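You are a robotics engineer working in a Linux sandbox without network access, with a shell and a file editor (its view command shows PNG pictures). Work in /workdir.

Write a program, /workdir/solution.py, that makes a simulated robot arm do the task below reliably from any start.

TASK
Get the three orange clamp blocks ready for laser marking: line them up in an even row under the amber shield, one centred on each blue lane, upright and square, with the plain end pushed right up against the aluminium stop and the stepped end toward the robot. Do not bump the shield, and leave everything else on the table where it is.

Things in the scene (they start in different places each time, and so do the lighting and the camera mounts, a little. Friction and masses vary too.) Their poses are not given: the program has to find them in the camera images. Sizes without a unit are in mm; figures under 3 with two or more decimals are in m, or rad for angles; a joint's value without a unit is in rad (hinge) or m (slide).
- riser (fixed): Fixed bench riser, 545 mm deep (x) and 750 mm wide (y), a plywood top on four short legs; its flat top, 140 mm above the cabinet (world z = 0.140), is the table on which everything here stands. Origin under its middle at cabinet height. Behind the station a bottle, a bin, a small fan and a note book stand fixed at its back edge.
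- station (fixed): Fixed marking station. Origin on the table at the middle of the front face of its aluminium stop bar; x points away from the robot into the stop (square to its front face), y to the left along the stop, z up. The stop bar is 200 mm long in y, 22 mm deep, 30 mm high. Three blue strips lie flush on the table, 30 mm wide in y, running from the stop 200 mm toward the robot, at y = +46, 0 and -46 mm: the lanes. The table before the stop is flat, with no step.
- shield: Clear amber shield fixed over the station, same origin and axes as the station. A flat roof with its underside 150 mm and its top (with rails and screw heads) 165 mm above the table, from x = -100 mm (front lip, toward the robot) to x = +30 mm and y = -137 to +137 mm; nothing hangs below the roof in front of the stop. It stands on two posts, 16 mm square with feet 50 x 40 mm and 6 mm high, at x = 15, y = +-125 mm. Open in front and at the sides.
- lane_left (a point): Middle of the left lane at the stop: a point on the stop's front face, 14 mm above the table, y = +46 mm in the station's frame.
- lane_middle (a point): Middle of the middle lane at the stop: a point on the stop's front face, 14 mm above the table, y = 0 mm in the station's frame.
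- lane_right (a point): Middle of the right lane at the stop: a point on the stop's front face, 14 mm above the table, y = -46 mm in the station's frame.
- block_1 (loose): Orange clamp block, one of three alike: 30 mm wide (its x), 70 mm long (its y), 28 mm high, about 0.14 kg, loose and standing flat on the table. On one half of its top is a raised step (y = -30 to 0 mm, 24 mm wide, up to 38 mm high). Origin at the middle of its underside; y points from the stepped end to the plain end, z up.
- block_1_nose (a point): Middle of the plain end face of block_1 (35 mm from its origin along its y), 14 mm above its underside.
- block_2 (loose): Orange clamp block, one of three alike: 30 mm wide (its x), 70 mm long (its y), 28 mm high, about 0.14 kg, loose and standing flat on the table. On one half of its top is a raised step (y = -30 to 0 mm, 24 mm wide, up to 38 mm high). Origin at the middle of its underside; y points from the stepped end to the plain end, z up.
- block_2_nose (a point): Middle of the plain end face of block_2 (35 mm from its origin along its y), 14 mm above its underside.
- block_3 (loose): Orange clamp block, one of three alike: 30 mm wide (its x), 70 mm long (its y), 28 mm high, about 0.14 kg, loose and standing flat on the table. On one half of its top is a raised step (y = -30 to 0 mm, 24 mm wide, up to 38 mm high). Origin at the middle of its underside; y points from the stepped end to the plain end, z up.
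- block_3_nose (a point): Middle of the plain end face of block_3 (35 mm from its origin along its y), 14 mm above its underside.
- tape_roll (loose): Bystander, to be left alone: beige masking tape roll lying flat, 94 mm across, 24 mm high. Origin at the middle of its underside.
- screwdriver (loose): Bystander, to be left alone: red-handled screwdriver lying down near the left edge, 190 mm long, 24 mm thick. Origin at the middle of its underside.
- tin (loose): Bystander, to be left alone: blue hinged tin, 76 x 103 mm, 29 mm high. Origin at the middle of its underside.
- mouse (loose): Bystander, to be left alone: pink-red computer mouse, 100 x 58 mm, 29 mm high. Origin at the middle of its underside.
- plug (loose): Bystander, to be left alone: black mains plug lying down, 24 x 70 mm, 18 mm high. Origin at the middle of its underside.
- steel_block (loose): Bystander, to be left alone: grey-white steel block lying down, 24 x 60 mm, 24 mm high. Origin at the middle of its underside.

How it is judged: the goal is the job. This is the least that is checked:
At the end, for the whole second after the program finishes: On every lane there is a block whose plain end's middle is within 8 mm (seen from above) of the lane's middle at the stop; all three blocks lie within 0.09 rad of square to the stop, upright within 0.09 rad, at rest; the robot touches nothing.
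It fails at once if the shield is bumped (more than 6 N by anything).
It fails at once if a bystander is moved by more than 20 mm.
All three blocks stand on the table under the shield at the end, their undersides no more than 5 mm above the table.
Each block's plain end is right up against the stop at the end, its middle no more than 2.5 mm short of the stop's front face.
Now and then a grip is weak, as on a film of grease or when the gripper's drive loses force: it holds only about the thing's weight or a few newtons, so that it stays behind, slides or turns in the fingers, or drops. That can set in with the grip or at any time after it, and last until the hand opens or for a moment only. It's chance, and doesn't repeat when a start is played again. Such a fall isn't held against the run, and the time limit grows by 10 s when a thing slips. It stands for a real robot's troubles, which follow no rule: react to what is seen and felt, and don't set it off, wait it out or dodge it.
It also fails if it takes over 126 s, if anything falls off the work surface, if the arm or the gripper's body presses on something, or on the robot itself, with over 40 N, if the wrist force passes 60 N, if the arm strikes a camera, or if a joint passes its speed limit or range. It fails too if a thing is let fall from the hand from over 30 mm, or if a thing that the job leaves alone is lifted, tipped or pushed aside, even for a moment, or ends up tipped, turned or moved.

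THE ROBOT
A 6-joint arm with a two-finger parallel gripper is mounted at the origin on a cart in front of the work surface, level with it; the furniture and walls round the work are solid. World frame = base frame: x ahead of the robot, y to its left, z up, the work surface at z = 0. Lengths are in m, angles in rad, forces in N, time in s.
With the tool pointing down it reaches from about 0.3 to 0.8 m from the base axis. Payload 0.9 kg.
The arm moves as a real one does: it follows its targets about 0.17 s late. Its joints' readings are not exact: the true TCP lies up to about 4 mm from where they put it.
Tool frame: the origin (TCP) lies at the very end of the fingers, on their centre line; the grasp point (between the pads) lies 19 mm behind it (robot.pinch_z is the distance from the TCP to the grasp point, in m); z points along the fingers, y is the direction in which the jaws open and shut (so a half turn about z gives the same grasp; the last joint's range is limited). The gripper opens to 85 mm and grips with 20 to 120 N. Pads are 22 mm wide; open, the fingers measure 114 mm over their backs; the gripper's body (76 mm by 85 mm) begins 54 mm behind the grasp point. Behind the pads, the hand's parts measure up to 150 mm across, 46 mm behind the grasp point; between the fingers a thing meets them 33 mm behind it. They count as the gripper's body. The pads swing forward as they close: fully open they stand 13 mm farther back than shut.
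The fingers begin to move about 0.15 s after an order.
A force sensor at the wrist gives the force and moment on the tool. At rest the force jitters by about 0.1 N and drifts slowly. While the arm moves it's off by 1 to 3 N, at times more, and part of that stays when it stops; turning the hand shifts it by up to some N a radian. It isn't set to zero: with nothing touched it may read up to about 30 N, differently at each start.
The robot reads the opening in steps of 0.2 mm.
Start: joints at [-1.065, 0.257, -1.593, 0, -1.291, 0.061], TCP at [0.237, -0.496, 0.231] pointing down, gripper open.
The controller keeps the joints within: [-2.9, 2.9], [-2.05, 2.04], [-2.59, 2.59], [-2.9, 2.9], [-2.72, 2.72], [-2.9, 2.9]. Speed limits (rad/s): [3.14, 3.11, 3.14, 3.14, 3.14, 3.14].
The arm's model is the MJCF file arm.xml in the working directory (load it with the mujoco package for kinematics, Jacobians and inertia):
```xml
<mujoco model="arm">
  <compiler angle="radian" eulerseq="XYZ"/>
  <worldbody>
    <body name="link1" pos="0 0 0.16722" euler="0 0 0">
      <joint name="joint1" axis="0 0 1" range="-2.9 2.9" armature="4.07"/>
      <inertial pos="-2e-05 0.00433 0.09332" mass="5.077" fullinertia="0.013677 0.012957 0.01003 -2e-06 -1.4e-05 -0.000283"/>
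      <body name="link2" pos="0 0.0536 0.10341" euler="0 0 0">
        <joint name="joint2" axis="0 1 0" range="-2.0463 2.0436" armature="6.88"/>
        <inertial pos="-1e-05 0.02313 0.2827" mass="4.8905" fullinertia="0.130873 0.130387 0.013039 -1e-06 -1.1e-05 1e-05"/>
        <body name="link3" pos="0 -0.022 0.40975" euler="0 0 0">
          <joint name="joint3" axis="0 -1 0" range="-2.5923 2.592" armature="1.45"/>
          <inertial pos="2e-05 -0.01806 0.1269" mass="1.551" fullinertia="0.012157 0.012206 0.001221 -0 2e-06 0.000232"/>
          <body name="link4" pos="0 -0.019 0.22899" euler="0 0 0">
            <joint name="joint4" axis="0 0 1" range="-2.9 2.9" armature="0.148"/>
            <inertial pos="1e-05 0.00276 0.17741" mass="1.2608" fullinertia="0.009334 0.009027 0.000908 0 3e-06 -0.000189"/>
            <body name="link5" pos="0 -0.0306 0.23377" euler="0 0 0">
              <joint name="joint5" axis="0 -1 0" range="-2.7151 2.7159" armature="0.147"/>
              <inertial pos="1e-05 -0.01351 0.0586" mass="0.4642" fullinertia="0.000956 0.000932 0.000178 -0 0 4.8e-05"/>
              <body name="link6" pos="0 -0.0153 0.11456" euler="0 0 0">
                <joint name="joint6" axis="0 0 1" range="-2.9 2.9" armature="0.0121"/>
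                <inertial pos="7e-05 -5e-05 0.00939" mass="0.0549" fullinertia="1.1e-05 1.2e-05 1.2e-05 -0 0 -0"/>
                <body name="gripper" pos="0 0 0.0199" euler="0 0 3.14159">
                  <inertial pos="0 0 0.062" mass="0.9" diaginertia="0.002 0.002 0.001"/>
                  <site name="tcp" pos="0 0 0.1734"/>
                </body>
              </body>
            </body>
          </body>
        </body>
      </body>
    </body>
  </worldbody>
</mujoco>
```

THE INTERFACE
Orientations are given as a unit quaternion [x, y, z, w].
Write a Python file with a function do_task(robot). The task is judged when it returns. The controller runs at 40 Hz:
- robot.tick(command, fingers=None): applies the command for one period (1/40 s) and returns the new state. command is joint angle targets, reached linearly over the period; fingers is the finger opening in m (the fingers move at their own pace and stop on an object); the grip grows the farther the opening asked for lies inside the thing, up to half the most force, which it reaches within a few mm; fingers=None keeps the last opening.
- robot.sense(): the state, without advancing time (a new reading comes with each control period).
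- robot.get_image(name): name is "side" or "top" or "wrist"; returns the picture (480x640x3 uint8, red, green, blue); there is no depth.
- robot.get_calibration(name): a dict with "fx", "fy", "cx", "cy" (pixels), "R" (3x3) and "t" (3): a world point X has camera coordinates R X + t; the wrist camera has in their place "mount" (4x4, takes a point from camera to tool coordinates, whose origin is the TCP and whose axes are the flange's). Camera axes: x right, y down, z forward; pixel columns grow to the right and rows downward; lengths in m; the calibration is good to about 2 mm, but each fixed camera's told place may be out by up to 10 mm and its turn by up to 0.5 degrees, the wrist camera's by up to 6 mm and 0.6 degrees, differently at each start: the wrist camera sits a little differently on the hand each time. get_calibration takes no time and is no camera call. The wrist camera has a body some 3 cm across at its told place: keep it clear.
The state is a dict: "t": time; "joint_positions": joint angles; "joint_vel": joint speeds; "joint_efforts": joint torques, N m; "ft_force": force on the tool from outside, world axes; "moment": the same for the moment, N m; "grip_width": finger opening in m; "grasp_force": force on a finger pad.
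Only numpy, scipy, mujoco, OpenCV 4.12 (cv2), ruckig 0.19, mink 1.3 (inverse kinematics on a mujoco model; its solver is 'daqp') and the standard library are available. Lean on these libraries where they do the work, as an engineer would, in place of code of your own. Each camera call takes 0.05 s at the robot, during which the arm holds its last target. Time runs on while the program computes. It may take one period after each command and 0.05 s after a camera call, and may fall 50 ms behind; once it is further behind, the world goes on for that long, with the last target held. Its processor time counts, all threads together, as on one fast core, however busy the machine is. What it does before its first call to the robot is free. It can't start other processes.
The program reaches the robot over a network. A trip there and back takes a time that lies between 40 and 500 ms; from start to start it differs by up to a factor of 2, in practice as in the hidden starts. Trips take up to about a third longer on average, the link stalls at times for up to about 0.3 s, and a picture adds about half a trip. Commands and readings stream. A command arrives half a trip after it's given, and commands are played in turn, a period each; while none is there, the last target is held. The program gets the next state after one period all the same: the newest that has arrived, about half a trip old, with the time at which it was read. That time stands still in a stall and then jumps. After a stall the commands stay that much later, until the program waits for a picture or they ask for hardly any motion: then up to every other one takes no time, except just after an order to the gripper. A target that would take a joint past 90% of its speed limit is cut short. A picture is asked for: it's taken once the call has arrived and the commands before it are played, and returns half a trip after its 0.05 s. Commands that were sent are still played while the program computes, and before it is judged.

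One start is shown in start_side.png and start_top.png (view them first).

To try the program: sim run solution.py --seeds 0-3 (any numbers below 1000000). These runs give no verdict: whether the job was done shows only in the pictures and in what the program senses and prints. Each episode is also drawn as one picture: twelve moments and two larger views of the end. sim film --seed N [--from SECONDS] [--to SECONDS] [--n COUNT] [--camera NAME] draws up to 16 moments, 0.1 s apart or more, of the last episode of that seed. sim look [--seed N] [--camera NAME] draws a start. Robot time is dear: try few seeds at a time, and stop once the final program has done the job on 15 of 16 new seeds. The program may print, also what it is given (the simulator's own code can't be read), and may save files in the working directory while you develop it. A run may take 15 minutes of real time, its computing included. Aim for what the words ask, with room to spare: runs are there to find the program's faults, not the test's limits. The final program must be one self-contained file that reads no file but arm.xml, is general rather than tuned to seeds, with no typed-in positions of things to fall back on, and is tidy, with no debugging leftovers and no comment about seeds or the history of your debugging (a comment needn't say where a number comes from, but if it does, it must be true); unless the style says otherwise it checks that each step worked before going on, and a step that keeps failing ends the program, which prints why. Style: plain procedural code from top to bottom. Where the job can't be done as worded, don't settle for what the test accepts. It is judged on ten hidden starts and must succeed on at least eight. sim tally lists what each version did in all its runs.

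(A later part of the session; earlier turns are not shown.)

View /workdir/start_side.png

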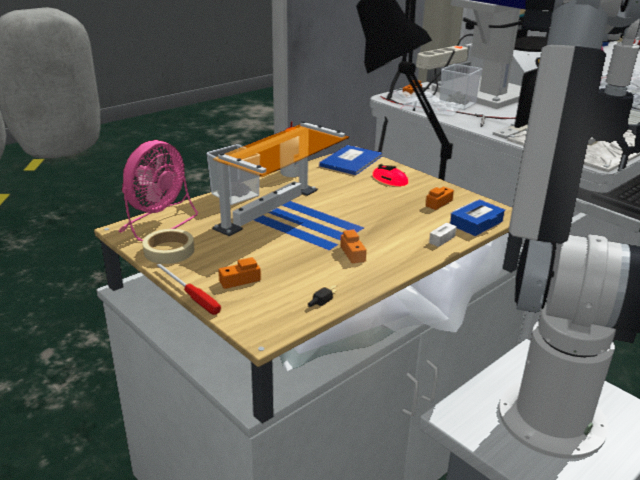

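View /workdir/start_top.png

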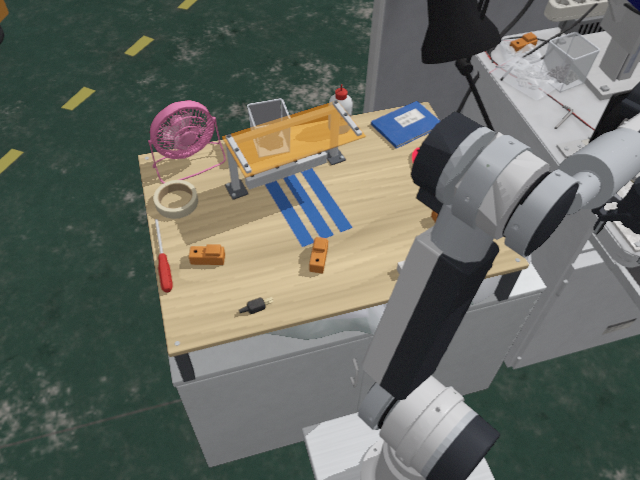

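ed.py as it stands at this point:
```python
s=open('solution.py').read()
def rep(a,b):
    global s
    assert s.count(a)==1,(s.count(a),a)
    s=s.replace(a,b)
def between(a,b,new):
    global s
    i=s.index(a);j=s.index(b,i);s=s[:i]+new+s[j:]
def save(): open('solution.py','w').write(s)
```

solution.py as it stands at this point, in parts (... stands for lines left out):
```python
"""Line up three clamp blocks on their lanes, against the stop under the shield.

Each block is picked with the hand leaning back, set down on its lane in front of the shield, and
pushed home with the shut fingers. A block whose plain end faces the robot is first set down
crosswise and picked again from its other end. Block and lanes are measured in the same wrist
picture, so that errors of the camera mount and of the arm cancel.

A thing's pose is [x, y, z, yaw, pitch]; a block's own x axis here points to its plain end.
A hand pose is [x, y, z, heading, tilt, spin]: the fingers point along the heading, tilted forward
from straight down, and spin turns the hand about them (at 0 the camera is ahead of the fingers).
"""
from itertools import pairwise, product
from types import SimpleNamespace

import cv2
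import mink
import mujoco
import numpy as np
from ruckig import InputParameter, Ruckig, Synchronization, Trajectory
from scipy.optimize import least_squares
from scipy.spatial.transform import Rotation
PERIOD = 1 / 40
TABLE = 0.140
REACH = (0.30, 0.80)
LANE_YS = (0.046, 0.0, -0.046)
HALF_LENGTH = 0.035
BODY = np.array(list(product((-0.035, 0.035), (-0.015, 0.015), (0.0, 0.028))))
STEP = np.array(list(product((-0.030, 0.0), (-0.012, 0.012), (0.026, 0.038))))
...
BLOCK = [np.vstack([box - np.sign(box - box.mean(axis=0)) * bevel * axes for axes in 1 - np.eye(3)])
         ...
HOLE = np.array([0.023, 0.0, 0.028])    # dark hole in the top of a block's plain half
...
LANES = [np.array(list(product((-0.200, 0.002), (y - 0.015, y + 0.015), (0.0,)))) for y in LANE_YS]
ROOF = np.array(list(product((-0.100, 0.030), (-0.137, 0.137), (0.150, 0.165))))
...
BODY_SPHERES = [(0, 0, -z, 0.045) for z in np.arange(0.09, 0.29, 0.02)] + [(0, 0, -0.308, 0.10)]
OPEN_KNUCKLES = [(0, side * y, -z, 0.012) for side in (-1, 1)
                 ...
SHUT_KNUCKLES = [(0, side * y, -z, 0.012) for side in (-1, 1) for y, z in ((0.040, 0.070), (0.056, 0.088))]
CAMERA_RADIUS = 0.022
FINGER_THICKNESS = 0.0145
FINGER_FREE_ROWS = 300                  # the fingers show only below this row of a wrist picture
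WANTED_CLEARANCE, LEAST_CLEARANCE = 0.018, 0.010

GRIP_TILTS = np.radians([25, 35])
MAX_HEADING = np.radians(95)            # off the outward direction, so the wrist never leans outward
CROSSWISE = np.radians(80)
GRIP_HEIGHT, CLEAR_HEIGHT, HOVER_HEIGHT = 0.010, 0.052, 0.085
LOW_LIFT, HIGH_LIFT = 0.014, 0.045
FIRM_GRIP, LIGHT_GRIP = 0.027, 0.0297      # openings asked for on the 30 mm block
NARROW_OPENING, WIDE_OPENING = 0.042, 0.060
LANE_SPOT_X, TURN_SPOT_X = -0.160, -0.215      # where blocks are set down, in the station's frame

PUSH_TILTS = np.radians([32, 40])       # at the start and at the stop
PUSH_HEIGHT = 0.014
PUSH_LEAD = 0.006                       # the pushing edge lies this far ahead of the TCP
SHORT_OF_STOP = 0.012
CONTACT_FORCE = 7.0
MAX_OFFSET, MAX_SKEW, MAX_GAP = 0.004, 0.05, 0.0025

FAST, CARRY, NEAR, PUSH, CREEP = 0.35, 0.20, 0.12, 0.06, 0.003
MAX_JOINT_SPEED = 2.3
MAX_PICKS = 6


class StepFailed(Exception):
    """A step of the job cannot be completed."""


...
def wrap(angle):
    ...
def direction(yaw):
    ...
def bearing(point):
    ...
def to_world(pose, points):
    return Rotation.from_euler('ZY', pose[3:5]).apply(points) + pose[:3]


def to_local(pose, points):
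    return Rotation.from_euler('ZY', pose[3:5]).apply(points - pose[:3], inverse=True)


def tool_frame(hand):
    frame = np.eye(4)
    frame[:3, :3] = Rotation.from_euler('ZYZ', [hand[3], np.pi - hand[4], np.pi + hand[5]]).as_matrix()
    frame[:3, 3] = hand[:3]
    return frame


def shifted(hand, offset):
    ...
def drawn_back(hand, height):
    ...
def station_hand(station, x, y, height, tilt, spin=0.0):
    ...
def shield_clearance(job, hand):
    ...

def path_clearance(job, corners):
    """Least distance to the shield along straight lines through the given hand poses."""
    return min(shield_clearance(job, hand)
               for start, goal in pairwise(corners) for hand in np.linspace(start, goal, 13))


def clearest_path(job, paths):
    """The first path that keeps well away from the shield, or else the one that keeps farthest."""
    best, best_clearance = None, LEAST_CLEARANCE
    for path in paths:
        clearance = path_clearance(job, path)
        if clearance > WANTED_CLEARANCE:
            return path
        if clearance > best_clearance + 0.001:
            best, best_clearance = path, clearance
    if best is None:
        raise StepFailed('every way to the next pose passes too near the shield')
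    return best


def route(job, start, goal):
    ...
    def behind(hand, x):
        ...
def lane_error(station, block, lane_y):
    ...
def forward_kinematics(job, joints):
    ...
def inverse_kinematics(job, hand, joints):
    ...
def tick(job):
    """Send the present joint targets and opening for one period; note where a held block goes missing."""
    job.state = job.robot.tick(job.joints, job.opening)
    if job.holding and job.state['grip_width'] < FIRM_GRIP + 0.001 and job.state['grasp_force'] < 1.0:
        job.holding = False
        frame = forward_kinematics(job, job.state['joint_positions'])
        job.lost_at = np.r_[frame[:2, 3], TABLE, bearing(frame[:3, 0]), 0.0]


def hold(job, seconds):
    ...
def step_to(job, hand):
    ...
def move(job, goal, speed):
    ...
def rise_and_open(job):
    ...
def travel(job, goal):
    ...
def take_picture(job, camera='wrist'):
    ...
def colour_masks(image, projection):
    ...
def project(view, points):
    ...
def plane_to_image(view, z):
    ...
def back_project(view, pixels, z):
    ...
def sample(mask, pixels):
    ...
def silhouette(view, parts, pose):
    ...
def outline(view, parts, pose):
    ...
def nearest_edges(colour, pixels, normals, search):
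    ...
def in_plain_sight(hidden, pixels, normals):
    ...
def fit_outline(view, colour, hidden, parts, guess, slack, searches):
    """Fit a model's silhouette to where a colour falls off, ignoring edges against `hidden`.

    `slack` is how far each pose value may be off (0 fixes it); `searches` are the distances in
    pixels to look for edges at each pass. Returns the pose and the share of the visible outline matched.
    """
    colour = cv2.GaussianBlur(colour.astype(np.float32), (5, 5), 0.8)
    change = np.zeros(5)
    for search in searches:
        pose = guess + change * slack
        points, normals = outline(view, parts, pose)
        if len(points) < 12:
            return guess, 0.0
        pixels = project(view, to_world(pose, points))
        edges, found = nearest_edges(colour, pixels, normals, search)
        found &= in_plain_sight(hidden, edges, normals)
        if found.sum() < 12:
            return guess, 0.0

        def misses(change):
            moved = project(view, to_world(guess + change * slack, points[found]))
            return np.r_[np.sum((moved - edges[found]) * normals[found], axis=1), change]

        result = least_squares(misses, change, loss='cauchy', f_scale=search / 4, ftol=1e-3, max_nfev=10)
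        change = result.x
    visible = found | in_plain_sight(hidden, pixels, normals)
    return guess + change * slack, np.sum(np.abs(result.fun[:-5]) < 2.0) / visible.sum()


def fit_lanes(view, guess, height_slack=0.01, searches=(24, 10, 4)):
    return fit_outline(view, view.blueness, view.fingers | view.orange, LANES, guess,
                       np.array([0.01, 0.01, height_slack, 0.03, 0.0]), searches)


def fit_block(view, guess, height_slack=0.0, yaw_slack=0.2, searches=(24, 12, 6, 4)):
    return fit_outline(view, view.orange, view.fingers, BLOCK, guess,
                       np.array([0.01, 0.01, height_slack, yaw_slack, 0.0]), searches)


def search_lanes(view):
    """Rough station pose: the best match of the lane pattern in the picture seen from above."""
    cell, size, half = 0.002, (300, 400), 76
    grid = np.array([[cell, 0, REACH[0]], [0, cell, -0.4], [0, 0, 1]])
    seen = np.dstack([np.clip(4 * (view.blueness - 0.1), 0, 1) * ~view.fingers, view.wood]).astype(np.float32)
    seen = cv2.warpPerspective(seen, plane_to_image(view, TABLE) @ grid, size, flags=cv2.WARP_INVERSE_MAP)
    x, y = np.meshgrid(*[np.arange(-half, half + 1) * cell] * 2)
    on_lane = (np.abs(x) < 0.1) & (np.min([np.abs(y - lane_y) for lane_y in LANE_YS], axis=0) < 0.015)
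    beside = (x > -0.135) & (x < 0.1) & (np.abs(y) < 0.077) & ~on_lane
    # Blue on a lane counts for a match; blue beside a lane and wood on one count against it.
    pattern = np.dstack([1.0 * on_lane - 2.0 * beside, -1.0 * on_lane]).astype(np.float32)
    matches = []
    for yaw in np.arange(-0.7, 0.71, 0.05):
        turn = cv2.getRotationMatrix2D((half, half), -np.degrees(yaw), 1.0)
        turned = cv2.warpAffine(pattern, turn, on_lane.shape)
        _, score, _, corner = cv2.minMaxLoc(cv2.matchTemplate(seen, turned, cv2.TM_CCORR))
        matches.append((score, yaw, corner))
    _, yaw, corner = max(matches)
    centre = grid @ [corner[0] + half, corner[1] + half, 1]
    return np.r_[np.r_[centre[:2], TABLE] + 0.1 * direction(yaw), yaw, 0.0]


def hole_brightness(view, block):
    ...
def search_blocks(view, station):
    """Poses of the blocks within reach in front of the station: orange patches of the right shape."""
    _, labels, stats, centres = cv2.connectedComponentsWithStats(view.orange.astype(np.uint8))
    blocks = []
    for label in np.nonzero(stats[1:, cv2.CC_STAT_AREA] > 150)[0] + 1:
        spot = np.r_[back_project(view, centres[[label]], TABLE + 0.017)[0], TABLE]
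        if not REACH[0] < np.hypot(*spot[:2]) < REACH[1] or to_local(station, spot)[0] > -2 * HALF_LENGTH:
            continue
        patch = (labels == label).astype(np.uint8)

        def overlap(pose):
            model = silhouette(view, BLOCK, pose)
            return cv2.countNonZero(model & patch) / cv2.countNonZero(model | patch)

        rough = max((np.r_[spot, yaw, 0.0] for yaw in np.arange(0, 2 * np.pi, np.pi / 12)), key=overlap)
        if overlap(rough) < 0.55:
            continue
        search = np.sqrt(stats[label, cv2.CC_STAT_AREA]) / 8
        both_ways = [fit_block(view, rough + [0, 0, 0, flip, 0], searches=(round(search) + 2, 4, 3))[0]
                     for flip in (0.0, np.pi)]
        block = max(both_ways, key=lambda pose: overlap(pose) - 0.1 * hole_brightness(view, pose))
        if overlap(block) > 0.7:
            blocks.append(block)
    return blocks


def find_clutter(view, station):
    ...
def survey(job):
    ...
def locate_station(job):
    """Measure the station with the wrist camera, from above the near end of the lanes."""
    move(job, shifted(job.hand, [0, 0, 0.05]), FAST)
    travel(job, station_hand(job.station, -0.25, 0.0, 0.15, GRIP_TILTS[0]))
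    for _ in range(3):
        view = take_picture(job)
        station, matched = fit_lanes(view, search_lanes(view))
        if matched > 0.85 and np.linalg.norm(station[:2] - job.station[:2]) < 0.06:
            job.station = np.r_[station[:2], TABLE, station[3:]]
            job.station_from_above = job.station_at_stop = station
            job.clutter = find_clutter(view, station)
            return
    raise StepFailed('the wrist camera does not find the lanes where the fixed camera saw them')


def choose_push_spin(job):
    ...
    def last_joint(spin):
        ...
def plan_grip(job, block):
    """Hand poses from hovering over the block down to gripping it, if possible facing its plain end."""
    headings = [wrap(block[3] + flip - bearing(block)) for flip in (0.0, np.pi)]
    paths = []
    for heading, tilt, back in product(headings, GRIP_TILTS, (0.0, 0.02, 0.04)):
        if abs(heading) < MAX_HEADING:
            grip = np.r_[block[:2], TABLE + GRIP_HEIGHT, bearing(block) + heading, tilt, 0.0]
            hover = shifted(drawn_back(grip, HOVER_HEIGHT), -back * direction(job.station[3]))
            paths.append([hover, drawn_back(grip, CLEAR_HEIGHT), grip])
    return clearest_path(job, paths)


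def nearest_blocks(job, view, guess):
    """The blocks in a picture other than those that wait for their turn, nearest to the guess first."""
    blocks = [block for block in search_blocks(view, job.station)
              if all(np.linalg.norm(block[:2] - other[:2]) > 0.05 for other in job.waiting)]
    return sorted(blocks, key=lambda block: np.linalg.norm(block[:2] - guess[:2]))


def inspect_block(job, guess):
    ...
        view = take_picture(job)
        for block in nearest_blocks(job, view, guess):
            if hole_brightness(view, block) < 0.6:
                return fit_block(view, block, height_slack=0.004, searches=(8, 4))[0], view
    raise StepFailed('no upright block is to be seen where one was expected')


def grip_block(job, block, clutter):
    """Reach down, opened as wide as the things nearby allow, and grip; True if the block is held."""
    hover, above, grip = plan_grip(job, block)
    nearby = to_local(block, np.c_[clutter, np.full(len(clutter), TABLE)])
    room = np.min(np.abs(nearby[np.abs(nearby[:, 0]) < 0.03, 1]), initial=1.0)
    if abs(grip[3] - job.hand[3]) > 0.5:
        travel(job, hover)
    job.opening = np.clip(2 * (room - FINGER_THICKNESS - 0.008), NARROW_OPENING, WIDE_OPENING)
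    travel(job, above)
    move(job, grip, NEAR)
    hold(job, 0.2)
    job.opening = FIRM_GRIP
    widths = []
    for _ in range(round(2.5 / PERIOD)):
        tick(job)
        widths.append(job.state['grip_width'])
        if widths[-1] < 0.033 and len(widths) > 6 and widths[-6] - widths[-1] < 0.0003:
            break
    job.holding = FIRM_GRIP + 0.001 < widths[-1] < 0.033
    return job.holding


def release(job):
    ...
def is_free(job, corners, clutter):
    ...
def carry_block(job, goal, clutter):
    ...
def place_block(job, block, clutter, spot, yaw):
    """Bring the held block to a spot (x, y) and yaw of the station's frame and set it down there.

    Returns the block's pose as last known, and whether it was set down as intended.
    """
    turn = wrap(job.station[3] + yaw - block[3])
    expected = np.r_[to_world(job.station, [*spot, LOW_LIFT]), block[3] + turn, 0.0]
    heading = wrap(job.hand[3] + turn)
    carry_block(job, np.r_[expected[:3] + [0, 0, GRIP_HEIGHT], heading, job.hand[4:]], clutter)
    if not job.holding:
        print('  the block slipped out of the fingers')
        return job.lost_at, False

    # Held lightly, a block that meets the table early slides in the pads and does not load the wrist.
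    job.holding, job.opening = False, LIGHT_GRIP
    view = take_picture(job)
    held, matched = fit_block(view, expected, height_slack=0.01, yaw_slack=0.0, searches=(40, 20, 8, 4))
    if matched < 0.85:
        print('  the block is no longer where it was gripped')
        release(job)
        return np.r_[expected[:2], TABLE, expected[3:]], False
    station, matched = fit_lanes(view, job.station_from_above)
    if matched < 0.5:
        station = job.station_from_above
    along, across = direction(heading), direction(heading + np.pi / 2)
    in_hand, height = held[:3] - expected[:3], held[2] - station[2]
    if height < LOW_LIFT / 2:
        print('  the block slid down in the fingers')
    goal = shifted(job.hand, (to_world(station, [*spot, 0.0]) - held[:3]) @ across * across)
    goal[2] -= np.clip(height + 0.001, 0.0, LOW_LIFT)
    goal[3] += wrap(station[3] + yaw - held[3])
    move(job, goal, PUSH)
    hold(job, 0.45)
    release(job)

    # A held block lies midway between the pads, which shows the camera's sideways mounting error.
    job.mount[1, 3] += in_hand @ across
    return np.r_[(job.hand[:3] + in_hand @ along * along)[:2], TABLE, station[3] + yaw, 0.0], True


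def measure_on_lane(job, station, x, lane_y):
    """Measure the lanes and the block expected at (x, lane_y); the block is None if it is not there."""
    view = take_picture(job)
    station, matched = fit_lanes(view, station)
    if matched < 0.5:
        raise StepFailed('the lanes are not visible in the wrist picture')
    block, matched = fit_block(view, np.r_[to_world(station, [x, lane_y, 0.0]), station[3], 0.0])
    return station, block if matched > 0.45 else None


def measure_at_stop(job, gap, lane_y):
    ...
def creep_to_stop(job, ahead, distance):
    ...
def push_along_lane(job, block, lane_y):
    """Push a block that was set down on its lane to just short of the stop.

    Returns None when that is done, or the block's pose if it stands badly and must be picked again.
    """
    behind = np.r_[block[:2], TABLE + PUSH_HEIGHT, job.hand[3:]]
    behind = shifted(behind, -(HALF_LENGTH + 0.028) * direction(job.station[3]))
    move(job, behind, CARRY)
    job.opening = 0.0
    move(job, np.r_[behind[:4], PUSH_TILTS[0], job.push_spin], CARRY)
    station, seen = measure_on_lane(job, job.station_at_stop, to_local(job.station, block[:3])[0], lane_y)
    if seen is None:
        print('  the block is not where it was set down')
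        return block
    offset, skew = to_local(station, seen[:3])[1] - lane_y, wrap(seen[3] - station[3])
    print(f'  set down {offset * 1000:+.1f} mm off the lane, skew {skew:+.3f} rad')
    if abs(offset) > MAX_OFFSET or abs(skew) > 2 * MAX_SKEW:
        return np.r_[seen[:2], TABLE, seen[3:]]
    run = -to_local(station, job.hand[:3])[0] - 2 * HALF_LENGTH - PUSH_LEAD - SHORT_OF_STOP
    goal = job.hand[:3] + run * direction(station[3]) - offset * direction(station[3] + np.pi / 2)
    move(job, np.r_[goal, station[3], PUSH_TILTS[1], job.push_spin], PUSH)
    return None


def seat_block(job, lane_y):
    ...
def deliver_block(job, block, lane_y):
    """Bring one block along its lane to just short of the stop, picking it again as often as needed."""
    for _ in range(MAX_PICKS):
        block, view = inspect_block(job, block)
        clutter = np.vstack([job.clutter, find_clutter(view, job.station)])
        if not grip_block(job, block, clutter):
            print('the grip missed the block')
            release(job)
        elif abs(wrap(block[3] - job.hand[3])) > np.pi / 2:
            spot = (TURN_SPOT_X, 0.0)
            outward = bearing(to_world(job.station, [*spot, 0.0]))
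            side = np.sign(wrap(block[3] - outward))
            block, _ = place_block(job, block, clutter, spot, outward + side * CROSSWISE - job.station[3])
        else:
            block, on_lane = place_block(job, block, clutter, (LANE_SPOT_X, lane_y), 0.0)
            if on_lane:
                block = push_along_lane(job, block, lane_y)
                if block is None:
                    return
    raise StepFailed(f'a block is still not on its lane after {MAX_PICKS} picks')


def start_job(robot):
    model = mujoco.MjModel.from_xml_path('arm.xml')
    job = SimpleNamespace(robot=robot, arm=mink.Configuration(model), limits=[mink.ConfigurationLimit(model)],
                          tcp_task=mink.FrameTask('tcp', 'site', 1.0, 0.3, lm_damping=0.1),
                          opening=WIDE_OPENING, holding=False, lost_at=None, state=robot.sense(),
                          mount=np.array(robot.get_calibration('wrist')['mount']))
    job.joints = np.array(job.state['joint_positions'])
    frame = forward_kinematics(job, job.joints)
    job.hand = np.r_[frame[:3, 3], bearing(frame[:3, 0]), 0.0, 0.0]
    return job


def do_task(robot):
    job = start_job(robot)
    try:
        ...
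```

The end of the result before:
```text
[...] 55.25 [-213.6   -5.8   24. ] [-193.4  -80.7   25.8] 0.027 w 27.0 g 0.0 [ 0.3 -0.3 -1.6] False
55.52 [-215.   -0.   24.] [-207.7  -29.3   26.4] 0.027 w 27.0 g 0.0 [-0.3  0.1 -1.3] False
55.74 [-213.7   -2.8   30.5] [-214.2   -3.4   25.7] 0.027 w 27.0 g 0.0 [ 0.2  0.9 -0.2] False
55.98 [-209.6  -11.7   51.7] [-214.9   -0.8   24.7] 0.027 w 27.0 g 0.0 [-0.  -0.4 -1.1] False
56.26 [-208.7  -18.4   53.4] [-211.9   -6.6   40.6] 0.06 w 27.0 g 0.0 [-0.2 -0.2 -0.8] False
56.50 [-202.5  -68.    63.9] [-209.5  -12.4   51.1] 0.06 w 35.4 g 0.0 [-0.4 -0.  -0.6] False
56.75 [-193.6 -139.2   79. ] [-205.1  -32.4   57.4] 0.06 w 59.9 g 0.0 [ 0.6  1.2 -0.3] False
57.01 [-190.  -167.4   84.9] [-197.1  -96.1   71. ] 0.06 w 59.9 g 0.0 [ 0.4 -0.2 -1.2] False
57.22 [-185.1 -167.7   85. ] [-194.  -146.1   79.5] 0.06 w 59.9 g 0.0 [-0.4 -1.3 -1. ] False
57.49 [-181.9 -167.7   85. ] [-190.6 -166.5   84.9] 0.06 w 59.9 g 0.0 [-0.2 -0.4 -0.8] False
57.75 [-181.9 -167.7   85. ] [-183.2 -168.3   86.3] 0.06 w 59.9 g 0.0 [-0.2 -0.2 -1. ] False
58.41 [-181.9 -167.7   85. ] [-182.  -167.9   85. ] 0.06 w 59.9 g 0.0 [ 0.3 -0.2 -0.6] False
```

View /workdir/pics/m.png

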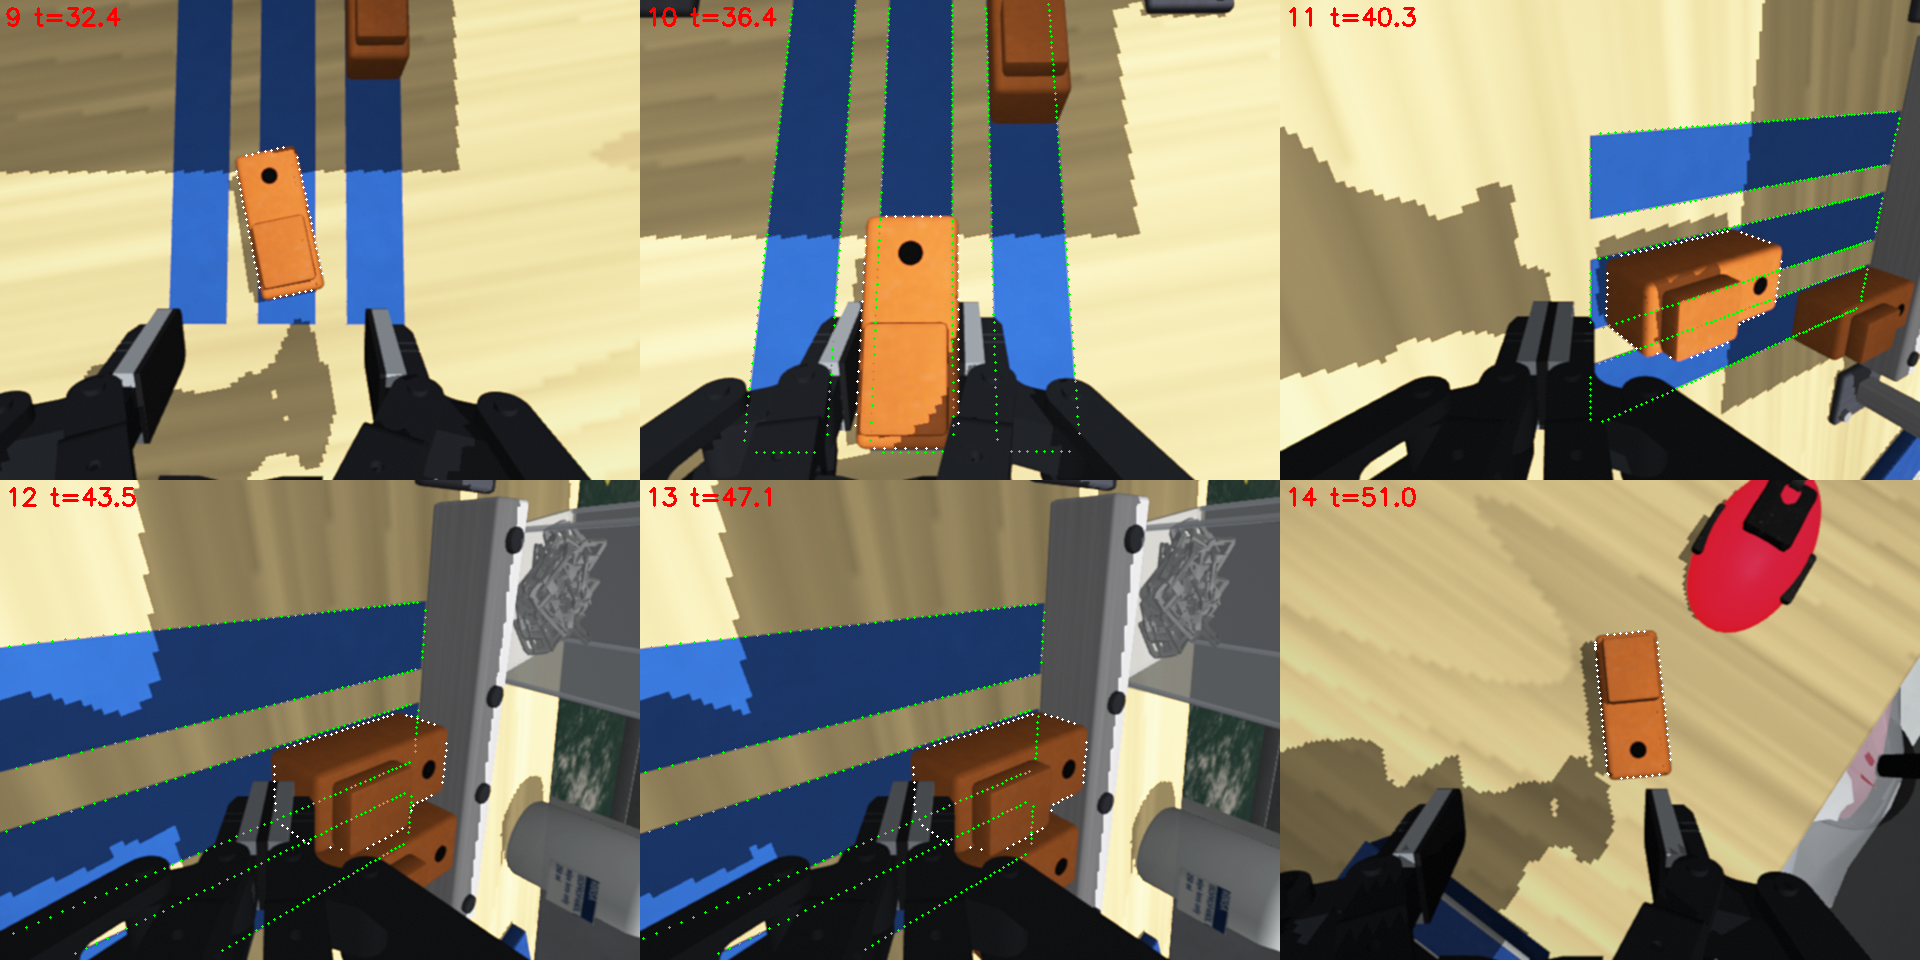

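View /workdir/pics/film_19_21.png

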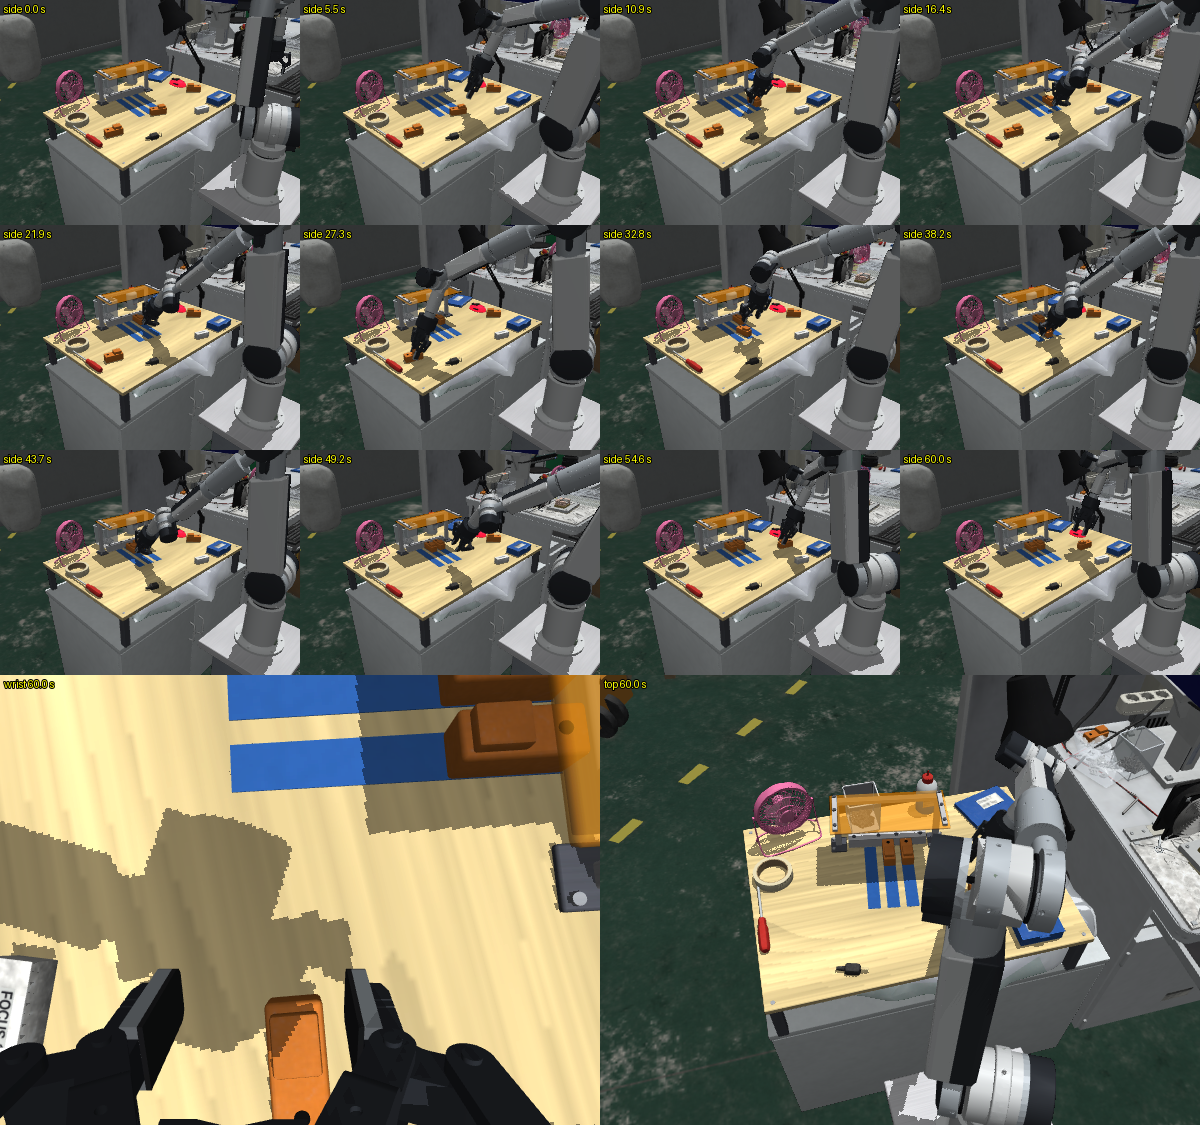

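```bash
cd /workdir; python - <<'E'
from ed import *
import ed
rep("[x, y, z, yaw, pitch]","[x, y, z, yaw]")
rep("Rotation.from_euler('ZY', pose[3:5]).apply(points) +","Rotation.from_euler('z', pose[3]).apply(points) +")
rep("Rotation.from_euler('ZY', pose[3:5]).apply(points -","Rotation.from_euler('z', pose[3]).apply(points -")
rep("bearing(frame[:3, 0]), 0.0]\n\n\ndef hold","bearing(frame[:3, 0])]\n\n\ndef hold")
rep("np.zeros(5)","np.zeros(4)"); rep("result.fun[:-5]","result.fun[:-4]")
rep("height_slack, 0.03, 0.0]","height_slack, 0.03]"); rep("height_slack, yaw_slack, 0.0]","height_slack, yaw_slack]")
rep("direction(yaw), yaw, 0.0]","direction(yaw), yaw]"); rep("np.r_[spot, yaw, 0.0]","np.r_[spot, yaw]"); rep("[0, 0, 0, flip, 0]","[0, 0, 0, flip]")
rep("(-1, 5)","(-1, 4)"); rep("block[3] + turn, 0.0]","block[3] + turn]"); rep("station[3] + yaw, 0.0], True","station[3] + yaw], True")
rep("[x, lane_y, 0.0]), station[3], 0.0])","[x, lane_y, 0.0]), station[3]])")
rep("np.r_[station[:2], TABLE, station[3:]]","on_table(station)"); rep("np.r_[expected[:2], TABLE, expected[3:]]","on_table(expected)"); rep("np.r_[seen[:2], TABLE, seen[3:]]","on_table(seen)")
rep("def tool_frame(",'''def on_table(pose):
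    return np.r_[pose[:2], TABLE, pose[3]]


def tool_frame(''')
between("def clearest_path","        if clearance > WANTED",'''def clearest_path(job, paths):
    """The first path that keeps well away from the shield, or else the one that keeps farthest.

    A path counts only as far as the hand could also be raised anywhere on it, to pick a block again.
    """
    best, best_clearance = None, LEAST_CLEARANCE
    for path in paths:
        raised = [drawn_back(hand, max(CLEAR_HEIGHT, hand[2] - TABLE)) for hand in path]
        clearance = min(path_clearance(job, path), path_clearance(job, raised))
''')
rep("MAX_HEADING = np.radians(95)            # off the outward direction, so the wrist never leans outward\nCROSSWISE = np.radians(80)\n",
"# Angles off the direction away from the robot. The limits keep the wrist from leaning outward.\nMAX_HEADINGS = np.radians([95, 115])    # preferred, and if the shield leaves no choice\nCROSSWISE = np.radians(80)\n")
rep("for heading, tilt, back in product(headings, GRIP_TILTS, (0.0, 0.02, 0.04)):\n        if abs(heading) < MAX_HEADING:","for limit, heading, tilt, back in product(MAX_HEADINGS, headings, GRIP_TILTS, (0.0, 0.02, 0.04)):\n        if abs(heading) < limit:")
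between("def nearest_blocks","def grip_block",'''def nearest_block(job, view, guess):
    """The block in a picture that is nearest to the guess and not waiting for its turn, or None."""
    blocks = [block for block in search_blocks(view, job.station)
              if all(np.linalg.norm(block[:2] - other[:2]) > 0.05 for other in job.waiting)]
    return min(blocks, key=lambda block: np.linalg.norm(block[:2] - guess[:2]), default=None)


def inspect_block(job, guess):
    """Hover over the place where a block should be and measure it; returns its pose and the view."""
    rise_and_open(job)
    for fixed_camera in ('side', 'top', 'side', 'top'):
        travel(job, plan_grip(job, guess)[0])
        view = take_picture(job)
        block = nearest_block(job, view, guess)
        if block is None:
            block = nearest_block(job, take_picture(job, fixed_camera), guess)
        elif np.linalg.norm(block[:2] - guess[:2]) < 0.04 and hole_brightness(view, block) < 0.6:
            return fit_block(view, block, height_slack=0.004, searches=(8, 4))[0], view
        guess = guess if block is None else block
    raise StepFailed('no upright block is to be seen where one was expected')


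''')
rep("print('the grip missed","print('  the grip missed")
rep("HIGH_LIFT = 0.014, 0.045\nFIRM_GRIP, LIGHT_GRIP = 0.027, 0.0297      #","HIGH_LIFT = 0.014, 0.045\nFIRM_GRIP, LIGHT_GRIP = 0.027, 0.0297   #")
rep("LANE_SPOT_X, TURN_SPOT_X = -0.160, -0.215      # where blocks are set down, in the station's frame","# Where blocks are set down, in the station's frame: to be pushed, and to be picked again.\nLANE_SPOT_X, TURN_SPOT_X = -0.160, -0.215")
rep("0.12, 0.06, 0.003\n","0.12, 0.06, 0.003     # hand speeds\n")
between("def start_job","    job.joints = np",'''def start_job(robot):
    """The record that all steps share: the arm's model, the present targets and what has been seen."""
    model = mujoco.MjModel.from_xml_path('arm.xml')
    job = SimpleNamespace(
        robot=robot, state=robot.sense(), mount=np.array(robot.get_calibration('wrist')['mount']),
        arm=mink.Configuration(model), limits=[mink.ConfigurationLimit(model)],
        tcp_task=mink.FrameTask('tcp', 'site', 1.0, 0.3, lm_damping=0.1),
        opening=WIDE_OPENING, holding=False, lost_at=None, push_spin=None,
        station=None, station_from_above=None, station_at_stop=None, clutter=None, waiting=[])
''')
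save()
h=open('hook.py').read().replace("st[3],0]","st[3]]").replace("not getattr(j,'waiting',1)","j.push_spin and not j.waiting");open('hook.py','w').write(h)
E
sed -n '/^def nearest_edges/,/^def find_clutter/p' solution.py; awk 'length>120' solution.py
cat solution.py hook.py fault.py > devf.py; sim run devf.py --seeds 21,11
```

```text
def nearest_edges(colour, pixels, normals, search):
    """Along each normal, the nearest place where the colour falls steeply, and whether there is one."""
    steps = np.arange(-search - 3.0, search + 4.0)
    profile = sample(colour, pixels[:, None] + steps[:, None] * normals[:, None])
    fall = profile[:, :-4] - profile[:, 4:]
    before, here, after, steps = fall[:, :-2], fall[:, 1:-1], fall[:, 2:], steps[3:-3]
    peaks = (here > 0.14) & (here >= before) & (here > after)
    offsets = steps + (after - before) / np.maximum(2 * (2 * here - before - after), 1e-6)
    nearest = np.arange(len(pixels)), np.argmin(np.where(peaks, np.abs(steps), np.inf), axis=1)
    return pixels + (peaks * offsets)[nearest][:, None] * normals, peaks[nearest]


def in_plain_sight(hidden, pixels, normals):
    return sample(hidden, np.stack([pixels - 3 * normals, pixels + 3 * normals])).max(axis=0) < 0.5


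def fit_outline(view, colour, hidden, parts, guess, slack, searches):
    """Fit a model's silhouette to where a colour falls off, ignoring edges against `hidden`.

    `slack` is how far each pose value may be off (0 fixes it); `searches` are the distances in
    pixels to look for edges at each pass. Returns the pose and the share of the visible outline matched.
    """
    colour = cv2.GaussianBlur(colour.astype(np.float32), (5, 5), 0.8)
    change = np.zeros(4)
    for search in searches:
        pose = guess + change * slack
        points, normals = outline(view, parts, pose)
        if len(points) < 12:
            return guess, 0.0
        pixels = project(view, to_world(pose, points))
        edges, found = nearest_edges(colour, pixels, normals, search)
        found &= in_plain_sight(hidden, edges, normals)
        if found.sum() < 12:
            return guess, 0.0

        def misses(change):
            moved = project(view, to_world(guess + change * slack, points[found]))
            return np.r_[np.sum((moved - edges[found]) * normals[found], axis=1), change]

        result = least_squares(misses, change, loss='cauchy', f_scale=search / 4, ftol=1e-3, max_nfev=10)
        change = result.x
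    visible = found | in_plain_sight(hidden, pixels, normals)
    return guess + change * slack, np.sum(np.abs(result.fun[:-4]) < 2.0) / visible.sum()


def fit_lanes(view, guess, height_slack=0.01, searches=(24, 10, 4)):
    return fit_outline(view, view.blueness, view.fingers | view.orange, LANES, guess,
                       np.array([0.01, 0.01, height_slack, 0.03]), searches)


def fit_block(view, guess, height_slack=0.0, yaw_slack=0.2, searches=(24, 12, 6, 4)):
    return fit_outline(view, view.orange, view.fingers, BLOCK, guess,
                       np.array([0.01, 0.01, height_slack, yaw_slack]), searches)


def search_lanes(view):
    """Rough station pose: the best match of the lane pattern in the picture seen from above."""
    cell, size, half = 0.002, (300, 400), 76
    grid = np.array([[cell, 0, REACH[0]], [0, cell, -0.4], [0, 0, 1]])
    seen = np.dstack([np.clip(4 * (view.blueness - 0.1), 0, 1) * ~view.fingers, view.wood]).astype(np.float32)
    seen = cv2.warpPerspective(seen, plane_to_image(view, TABLE) @ grid, size, flags=cv2.WARP_INVERSE_MAP)
    x, y = np.meshgrid(*[np.arange(-half, half + 1) * cell] * 2)
    on_lane = (np.abs(x) < 0.1) & (np.min([np.abs(y - lane_y) for lane_y in LANE_YS], axis=0) < 0.015)
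    beside = (x > -0.135) & (x < 0.1) & (np.abs(y) < 0.077) & ~on_lane
    # Blue on a lane counts for a match; blue beside a lane and wood on one count against it.
    pattern = np.dstack([1.0 * on_lane - 2.0 * beside, -1.0 * on_lane]).astype(np.float32)
    matches = []
    for yaw in np.arange(-0.7, 0.71, 0.05):
        turn = cv2.getRotationMatrix2D((half, half), -np.degrees(yaw), 1.0)
        turned = cv2.warpAffine(pattern, turn, on_lane.shape)
        _, score, _, corner = cv2.minMaxLoc(cv2.matchTemplate(seen, turned, cv2.TM_CCORR))
        matches.append((score, yaw, corner))
    _, yaw, corner = max(matches)
    centre = grid @ [corner[0] + half, corner[1] + half, 1]
    return np.r_[np.r_[centre[:2], TABLE] + 0.1 * direction(yaw), yaw]


def hole_brightness(view, block):
    """Brightness where the block's hole should be, as a share of that of the top face round it."""
    spots = HOLE + np.array([[0, 0, 0], [0, 0.009, 0], [0, -0.009, 0], [-0.010, 0, 0]])
    values = sample(view.value, project(view, to_world(block, spots))[None])[0]
    return values[0] / max(np.median(values[1:]), 1.0)


def search_blocks(view, station):
    """Poses of the blocks within reach in front of the station: orange patches of the right shape."""
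    _, labels, stats, centres = cv2.connectedComponentsWithStats(view.orange.astype(np.uint8))
    blocks = []
    for label in np.nonzero(stats[1:, cv2.CC_STAT_AREA] > 150)[0] + 1:
        spot = np.r_[back_project(view, centres[[label]], TABLE + 0.017)[0], TABLE]
        if not REACH[0] < np.hypot(*spot[:2]) < REACH[1] or to_local(station, spot)[0] > -2 * HALF_LENGTH:
            continue
        patch = (labels == label).astype(np.uint8)

        def overlap(pose):
            model = silhouette(view, BLOCK, pose)
            return cv2.countNonZero(model & patch) / cv2.countNonZero(model | patch)

        rough = max((np.r_[spot, yaw] for yaw in np.arange(0, 2 * np.pi, np.pi / 12)), key=overlap)
        if overlap(rough) < 0.55:
            continue
        search = np.sqrt(stats[label, cv2.CC_STAT_AREA]) / 8
        both_ways = [fit_block(view, rough + [0, 0, 0, flip], searches=(round(search) + 2, 4, 3))[0]
                     for flip in (0.0, np.pi)]
        block = max(both_ways, key=lambda pose: overlap(pose) - 0.1 * hole_brightness(view, pose))
        if overlap(block) > 0.7:
            blocks.append(block)
    return blocks


def find_clutter(view, station):
seed 21: ran (82.09 s, 0.78 s of it while the program computed)
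  peaks (forces smoothed over 0.04 s; joint_speed as a share of its limit): {'wrist_N': 25.85, 'joint_speed': 0.72}
  printed:
    lane at y = -46 mm, t = 4.1 s
      set down +0.0 mm off the lane, skew -0.014 rad
      gap -1.9 mm, -0.7 mm off the lane, skew -0.003 rad
    lane at y = +0 mm, t = 22.6 s
      the block is no longer where it was gripped
      set down -0.3 mm off the lane, skew -0.001 rad
      gap -1.7 mm, -0.6 mm off the lane, skew -0.004 rad
    lane at y = +46 mm, t = 48.0 s
      the block is no longer where it was gripped
      set down -0.7 mm off the lane, skew -0.011 rad
      gap -1.0 mm, -0.7 mm off the lane, skew -0.003 rad
    all three blocks are at the stop, t = 77.0 s
    EVAL L,M,R +0.6/+0.018(1.0) +0.3/-0.001(1.0) -0.2/-0.012(1.0)
    tag 2913
seed 11: ran (86.63 s, 0.8 s of it while the program computed)
  peaks (forces smoothed over 0.04 s; joint_speed as a share of its limit): {'wrist_N': 25.95, 'joint_speed': 0.75}
  printed:
    lane at y = -46 mm, t = 4.2 s
      the block slid down in the fingers
      set down -1.7 mm off the lane, skew -0.012 rad
      gap -1.6 mm, -1.5 mm off the lane, skew -0.011 rad
    lane at y = +0 mm, t = 32.1 s
      set down -0.6 mm off the lane, skew -0.007 rad
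      gap -1.3 mm, -1.1 mm off the lane, skew -0.003 rad
    lane at y = +46 mm, t = 51.6 s
      the block slid down in the fingers
      set down -1.0 mm off the lane, skew -0.002 rad
      gap -0.9 mm, -1.2 mm off the lane, skew -0.005 rad
    all three blocks are at the stop, t = 81.6 s
    EVAL L,M,R -0.7/+0.008(1.0) -0.6/+0.001(1.0) -0.8/-0.014(1.0)
    tag 3850
seed 11 drawn, picture: /workdir/pics/film_21_11.png
seed 21 drawn, picture: /workdir/pics/film_21_21.png
2 run
```

```bash
cd /workdir; cat > off.py <<'E'
import numpy as np,pickle,sys
import solution as S
from multiprocessing import Pool
M=pickle.load(open('d/p0.pkl','rb'))['wrist']['mount']
class R:
    def __init__(s): s.q=np.array([-1.065,.257,-1.593,0,-1.291,.061]);s.t=0;s.log=[]
    def sense(s): return dict(t=s.t,joint_positions=s.q,grip_width=.029,grasp_force=60)
    def tick(s,q,f): s.q=q;s.t+=.025;s.log.append(q);return s.sense()
    def get_calibration(s,n): return dict(mount=M)
def run(seed):
    g=np.random.default_rng(seed);U=g.uniform;r=R();j=S.start_job(r)
    j.station=st=np.array([U(.645,.72),U(-.05,.06),.14,U(-.25,.25)])
    mid=np.array([U(.42,.48),U(-.06,.06),.14,U(-4,4)]);l=S.to_local(st,mid[:3])
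    if l[0]>-.195: mid[:3]=S.to_world(st,[-.195,l[1],0])
    B=[mid,np.array([U(.42,.5),U(.2,.28),.14,U(-4,4)]),np.array([U(.44,.53),U(-.27,-.2),.14,U(-4,4)])]
    stage='';dropped=False;cl=np.zeros((0,2));rmax=0;low=0
    try:
        S.move(j,S.shifted(j.hand,[0,0,.05]),.35);S.travel(j,S.station_hand(st,-.25,0,.15,S.GRIP_TILTS[0]));j.push_spin=S.choose_push_spin(j)
        for b,y in zip(B,S.LANE_YS):
            drop=g.random()<.5;dropped=False
            for k in range(6):
                stage='pick';S.rise_and_open(j);h,a,p=S.plan_grip(j,b);S.travel(j,h);S.travel(j,a);S.move(j,p,.12);j.opening=.027
                if abs(S.wrap(b[3]-j.hand[3]))>np.pi/2:
                    spot=(S.TURN_SPOT_X,0);o=S.bearing(S.to_world(st,[*spot,0]));yaw=o+np.sign(S.wrap(b[3]-o))*S.CROSSWISE-st[3]
                else: spot,yaw=(S.LANE_SPOT_X,y),0.
                stage='carry';turn=S.wrap(st[3]+yaw-b[3]);n0=len(r.log);flip=b[3]-j.hand[3]
                goal=np.r_[S.to_world(st,[*spot,.024]),S.wrap(j.hand[3]+turn),j.hand[4:]];S.carry_block(j,goal,cl)
                low=min(low,min(S.to_local(st,S.forward_kinematics(j,q)[:3,3])[0] for q in r.log[n0::8]))
                S.move(j,S.shifted(j.hand,[0,0,-.013]),.06);j.opening=.042;b=np.r_[goal[:2],.14,st[3]+yaw]
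                if drop:
                    drop=False;dropped=True;T=S.forward_kinematics(j,r.log[g.integers(n0,len(r.log))]);hd=S.bearing(T[:3,0])
                    b=np.r_[T[:2,3]+U(-.02,.01)*S.direction(hd)[:2],.14,hd+flip+U(-.2,.2)];continue
                if yaw==0: break
            else: return seed,'picks'
            stage='push';S.move(j,S.station_hand(st,-.223,y,.014,j.hand[4]),.2);j.opening=0.
            for x,t in ((-.223,0),(-.088,1),(-.073,1),(-.157,1)): S.move(j,S.station_hand(st,x,y,.014,S.PUSH_TILTS[t],j.push_spin),.1)
    except S.StepFailed as e: return seed,stage,dropped,str(e)[:50],S.to_local(st,b[:3])[:2].round(3),round(S.wrap(b[3]-st[3]),2),st.round(2)
    q=np.array(r.log);return np.r_[np.abs(q).max(0),np.abs(np.diff(q,axis=0)).max()*40,r.t]
if __name__=='__main__':
    out=Pool(4).map(run,range(240));ok=np.array([o for o in out if isinstance(o,np.ndarray)])
    print(len(ok),ok.max(0).round(2),ok.mean(0).round(2))
    for o in out:
        if isinstance(o,tuple):print(o)
E
time OMP_NUM_THREADS=1 python off.py
```

```text
240 [ 1.06  0.52  2.52  1.1   1.53  2.55  2.79 69.3 ] [ 1.06  0.41  2.39  0.85  1.4   2.18  2.55 50.09]

real	0m30.298s
user	1m53.968s
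sys	0m0.236s
```

```bash
cd /workdir; sim run solution.py --seeds 100-107
```

```text
seed 100: ran (49.81 s, 0.41 s of it while the program computed)
  peaks (forces smoothed over 0.04 s; joint_speed as a share of its limit): {'wrist_N': 16.47, 'joint_speed': 0.72}
  printed:
    lane at y = -46 mm, t = 4.4 s
      the block is no longer where it was gripped
      the block is no longer where it was gripped
      the block is no longer where it was gripped
      the block is no longer where it was gripped
      the block is no longer where it was gripped
    stopped: a block is still not on its lane after 6 picks
seed 101: ran (63.63 s, 0.53 s of it while the program computed)
  peaks (forces smoothed over 0.04 s; joint_speed as a share of its limit): {'wrist_N': 23.55, 'joint_speed': 0.7}
  printed:
    lane at y = +46 mm, t = 3.9 s
      set down -0.4 mm off the lane, skew +0.035 rad
      gap +0.1 mm, +0.7 mm off the lane, skew +0.010 rad
    lane at y = +0 mm, t = 22.3 s
      set down -0.1 mm off the lane, skew +0.032 rad
      gap -0.1 mm, +1.3 mm off the lane, skew +0.007 rad
    lane at y = -46 mm, t = 41.7 s
      set down -0.7 mm off the lane, skew +0.005 rad
      gap -0.4 mm, +2.6 mm off the lane, skew +0.007 rad
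    all three blocks are at the stop, t = 61.8 s
seed 102: ran (42.89 s, 0.5 s of it while the program computed)
  peaks (forces smoothed over 0.04 s; joint_speed as a share of its limit): {'wrist_N': 12.1, 'joint_speed': 0.65}
  printed:
    lane at y = -46 mm, t = 4.0 s
      the block is no longer where it was gripped
      the block is no longer where it was gripped
      the block is no longer where it was gripped
      the block is no longer where it was gripped
      the block is no longer where it was gripped
      the block is no longer where it was gripped
    stopped: a block is still not on its lane after 6 picks
seed 103: ran (79.52 s, 0.44 s of it while the program computed)
  peaks (forces smoothed over 0.04 s; joint_speed as a share of its limit): {'wrist_N': 24.57, 'joint_speed': 0.72}
  printed:
    lane at y = +46 mm, t = 4.0 s
      set down -0.0 mm off the lane, skew +0.024 rad
      gap -0.7 mm, +0.9 mm off the lane, skew +0.003 rad
    lane at y = +0 mm, t = 23.9 s
      set down -0.3 mm off the lane, skew +0.020 rad
      gap -0.9 mm, +0.6 mm off the lane, skew +0.002 rad
    lane at y = -46 mm, t = 55.7 s
      set down -0.6 mm off the lane, skew +0.012 rad
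      gap +0.1 mm, +0.4 mm off the lane, skew -0.000 rad
    all three blocks are at the stop, t = 77.6 s
seed 104: ran (87.08 s, 0.6 s of it while the program computed)
  peaks (forces smoothed over 0.04 s; joint_speed as a share of its limit): {'wrist_N': 24.32, 'joint_speed': 0.69}
  printed:
    lane at y = -46 mm, t = 4.2 s
      the block is no longer where it was gripped
      the block is no longer where it was gripped
      the block is no longer where it was gripped
      the block is no longer where it was gripped
      set down +0.3 mm off the lane, skew -0.006 rad
      gap -1.2 mm, -0.3 mm off the lane, skew +0.000 rad
    lane at y = +0 mm, t = 46.5 s
      the block is no longer where it was gripped
      the block is no longer where it was gripped
      the block is no longer where it was gripped
      the block is no longer where it was gripped
      the block is no longer where it was gripped
      the block is no longer where it was gripped
    stopped: a block is still not on its lane after 6 picks
seed 105: ran (66.99 s, 0.49 s of it while the program computed)
  peaks (forces smoothed over 0.04 s; joint_speed as a share of its limit): {'wrist_N': 25.14, 'joint_speed': 0.7}
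  printed:
    lane at y = -46 mm, t = 4.3 s
      set down -0.7 mm off the lane, skew +0.004 rad
      gap -2.4 mm, -0.1 mm off the lane, skew -0.000 rad
    lane at y = +0 mm, t = 23.3 s
      set down -0.7 mm off the lane, skew -0.014 rad
      gap -1.8 mm, +1.9 mm off the lane, skew +0.008 rad
    lane at y = +46 mm, t = 44.0 s
      the block slid down in the fingers
      set down -0.5 mm off the lane, skew -0.001 rad
      gap -0.2 mm, +1.7 mm off the lane, skew +0.011 rad
    all three blocks are at the stop, t = 65.0 s
seed 106: ran (109.01 s, 0.64 s of it while the program computed)
  peaks (forces smoothed over 0.04 s; joint_speed as a share of its limit): {'wrist_N': 22.56, 'joint_speed': 0.72}
  printed:
    lane at y = -46 mm, t = 4.2 s
      the block is no longer where it was gripped
      set down -0.7 mm off the lane, skew +0.000 rad
      gap -1.5 mm, +1.2 mm off the lane, skew -0.003 rad
    lane at y = +0 mm, t = 33.1 s
      the block is no longer where it was gripped
      set down -0.5 mm off the lane, skew -0.012 rad
      gap -1.6 mm, -0.8 mm off the lane, skew -0.006 rad
    lane at y = +46 mm, t = 63.5 s
      the block is no longer where it was gripped
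      the block is no longer where it was gripped
      the block is no longer where it was gripped
      the block is no longer where it was gripped
      the block is no longer where it was gripped
      the block is no longer where it was gripped
    stopped: a block is still not on its lane after 6 picks
seed 107: ran (91.66 s, 0.72 s of it while the program computed)
  peaks (forces smoothed over 0.04 s; joint_speed as a share of its limit): {'wrist_N': 21.91, 'joint_speed': 0.72}
  printed:
    lane at y = +46 mm, t = 3.9 s
      set down -0.3 mm off the lane, skew +0.011 rad
      gap +0.2 mm, +1.4 mm off the lane, skew +0.010 rad
    lane at y = +0 mm, t = 31.6 s
      set down -0.1 mm off the lane, skew +0.009 rad
      gap +0.3 mm, +3.1 mm off the lane, skew +0.011 rad
    lane at y = -46 mm, t = 60.6 s
      set down +0.4 mm off the lane, skew +0.006 rad
      gap +1.0 mm, +2.9 mm off the lane, skew +0.017 rad
    all three blocks are at the stop, t = 89.8 s
seed 100 drawn, picture: /workdir/pics/film_29_100.png
seed 101 drawn, picture: /workdir/pics/film_29_101.png
seed 102 drawn, picture: /workdir/pics/film_29_102.png
seed 103 drawn, picture: /workdir/pics/film_29_103.png
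seed 104 drawn, picture: /workdir/pics/film_29_104.png
seed 105 drawn, picture: /workdir/pics/film_29_105.png
seed 106 drawn, picture: /workdir/pics/film_29_106.png
seed 107 drawn, picture: /workdir/pics/film_29_107.png
8 run
```

```bash
cd /workdir; cat solution.py hook.py | sed 's/^MAX_PICKS = 6/MAX_PICKS = 2/' > dev.py; sim run dev.py --seeds 100,102,104,106 | grep -E "^seed|tag"
```

```text
seed 100: ran (23.93 s, 0.37 s of it while the program computed)
    tag 2134
seed 102: ran (18.57 s, 0.42 s of it while the program computed)
    tag 1990
seed 104: ran (18.57 s, 0.45 s of it while the program computed)
    tag 8013
seed 106: ran (83.34 s, 0.59 s of it while the program computed)
    tag 3617
seed 100 drawn, picture: /workdir/pics/film_33_100.png
seed 102 drawn, picture: /workdir/pics/film_33_102.png
seed 104 drawn, picture: /workdir/pics/film_33_104.png
seed 106 drawn, picture: /workdir/pics/film_33_106.png
```

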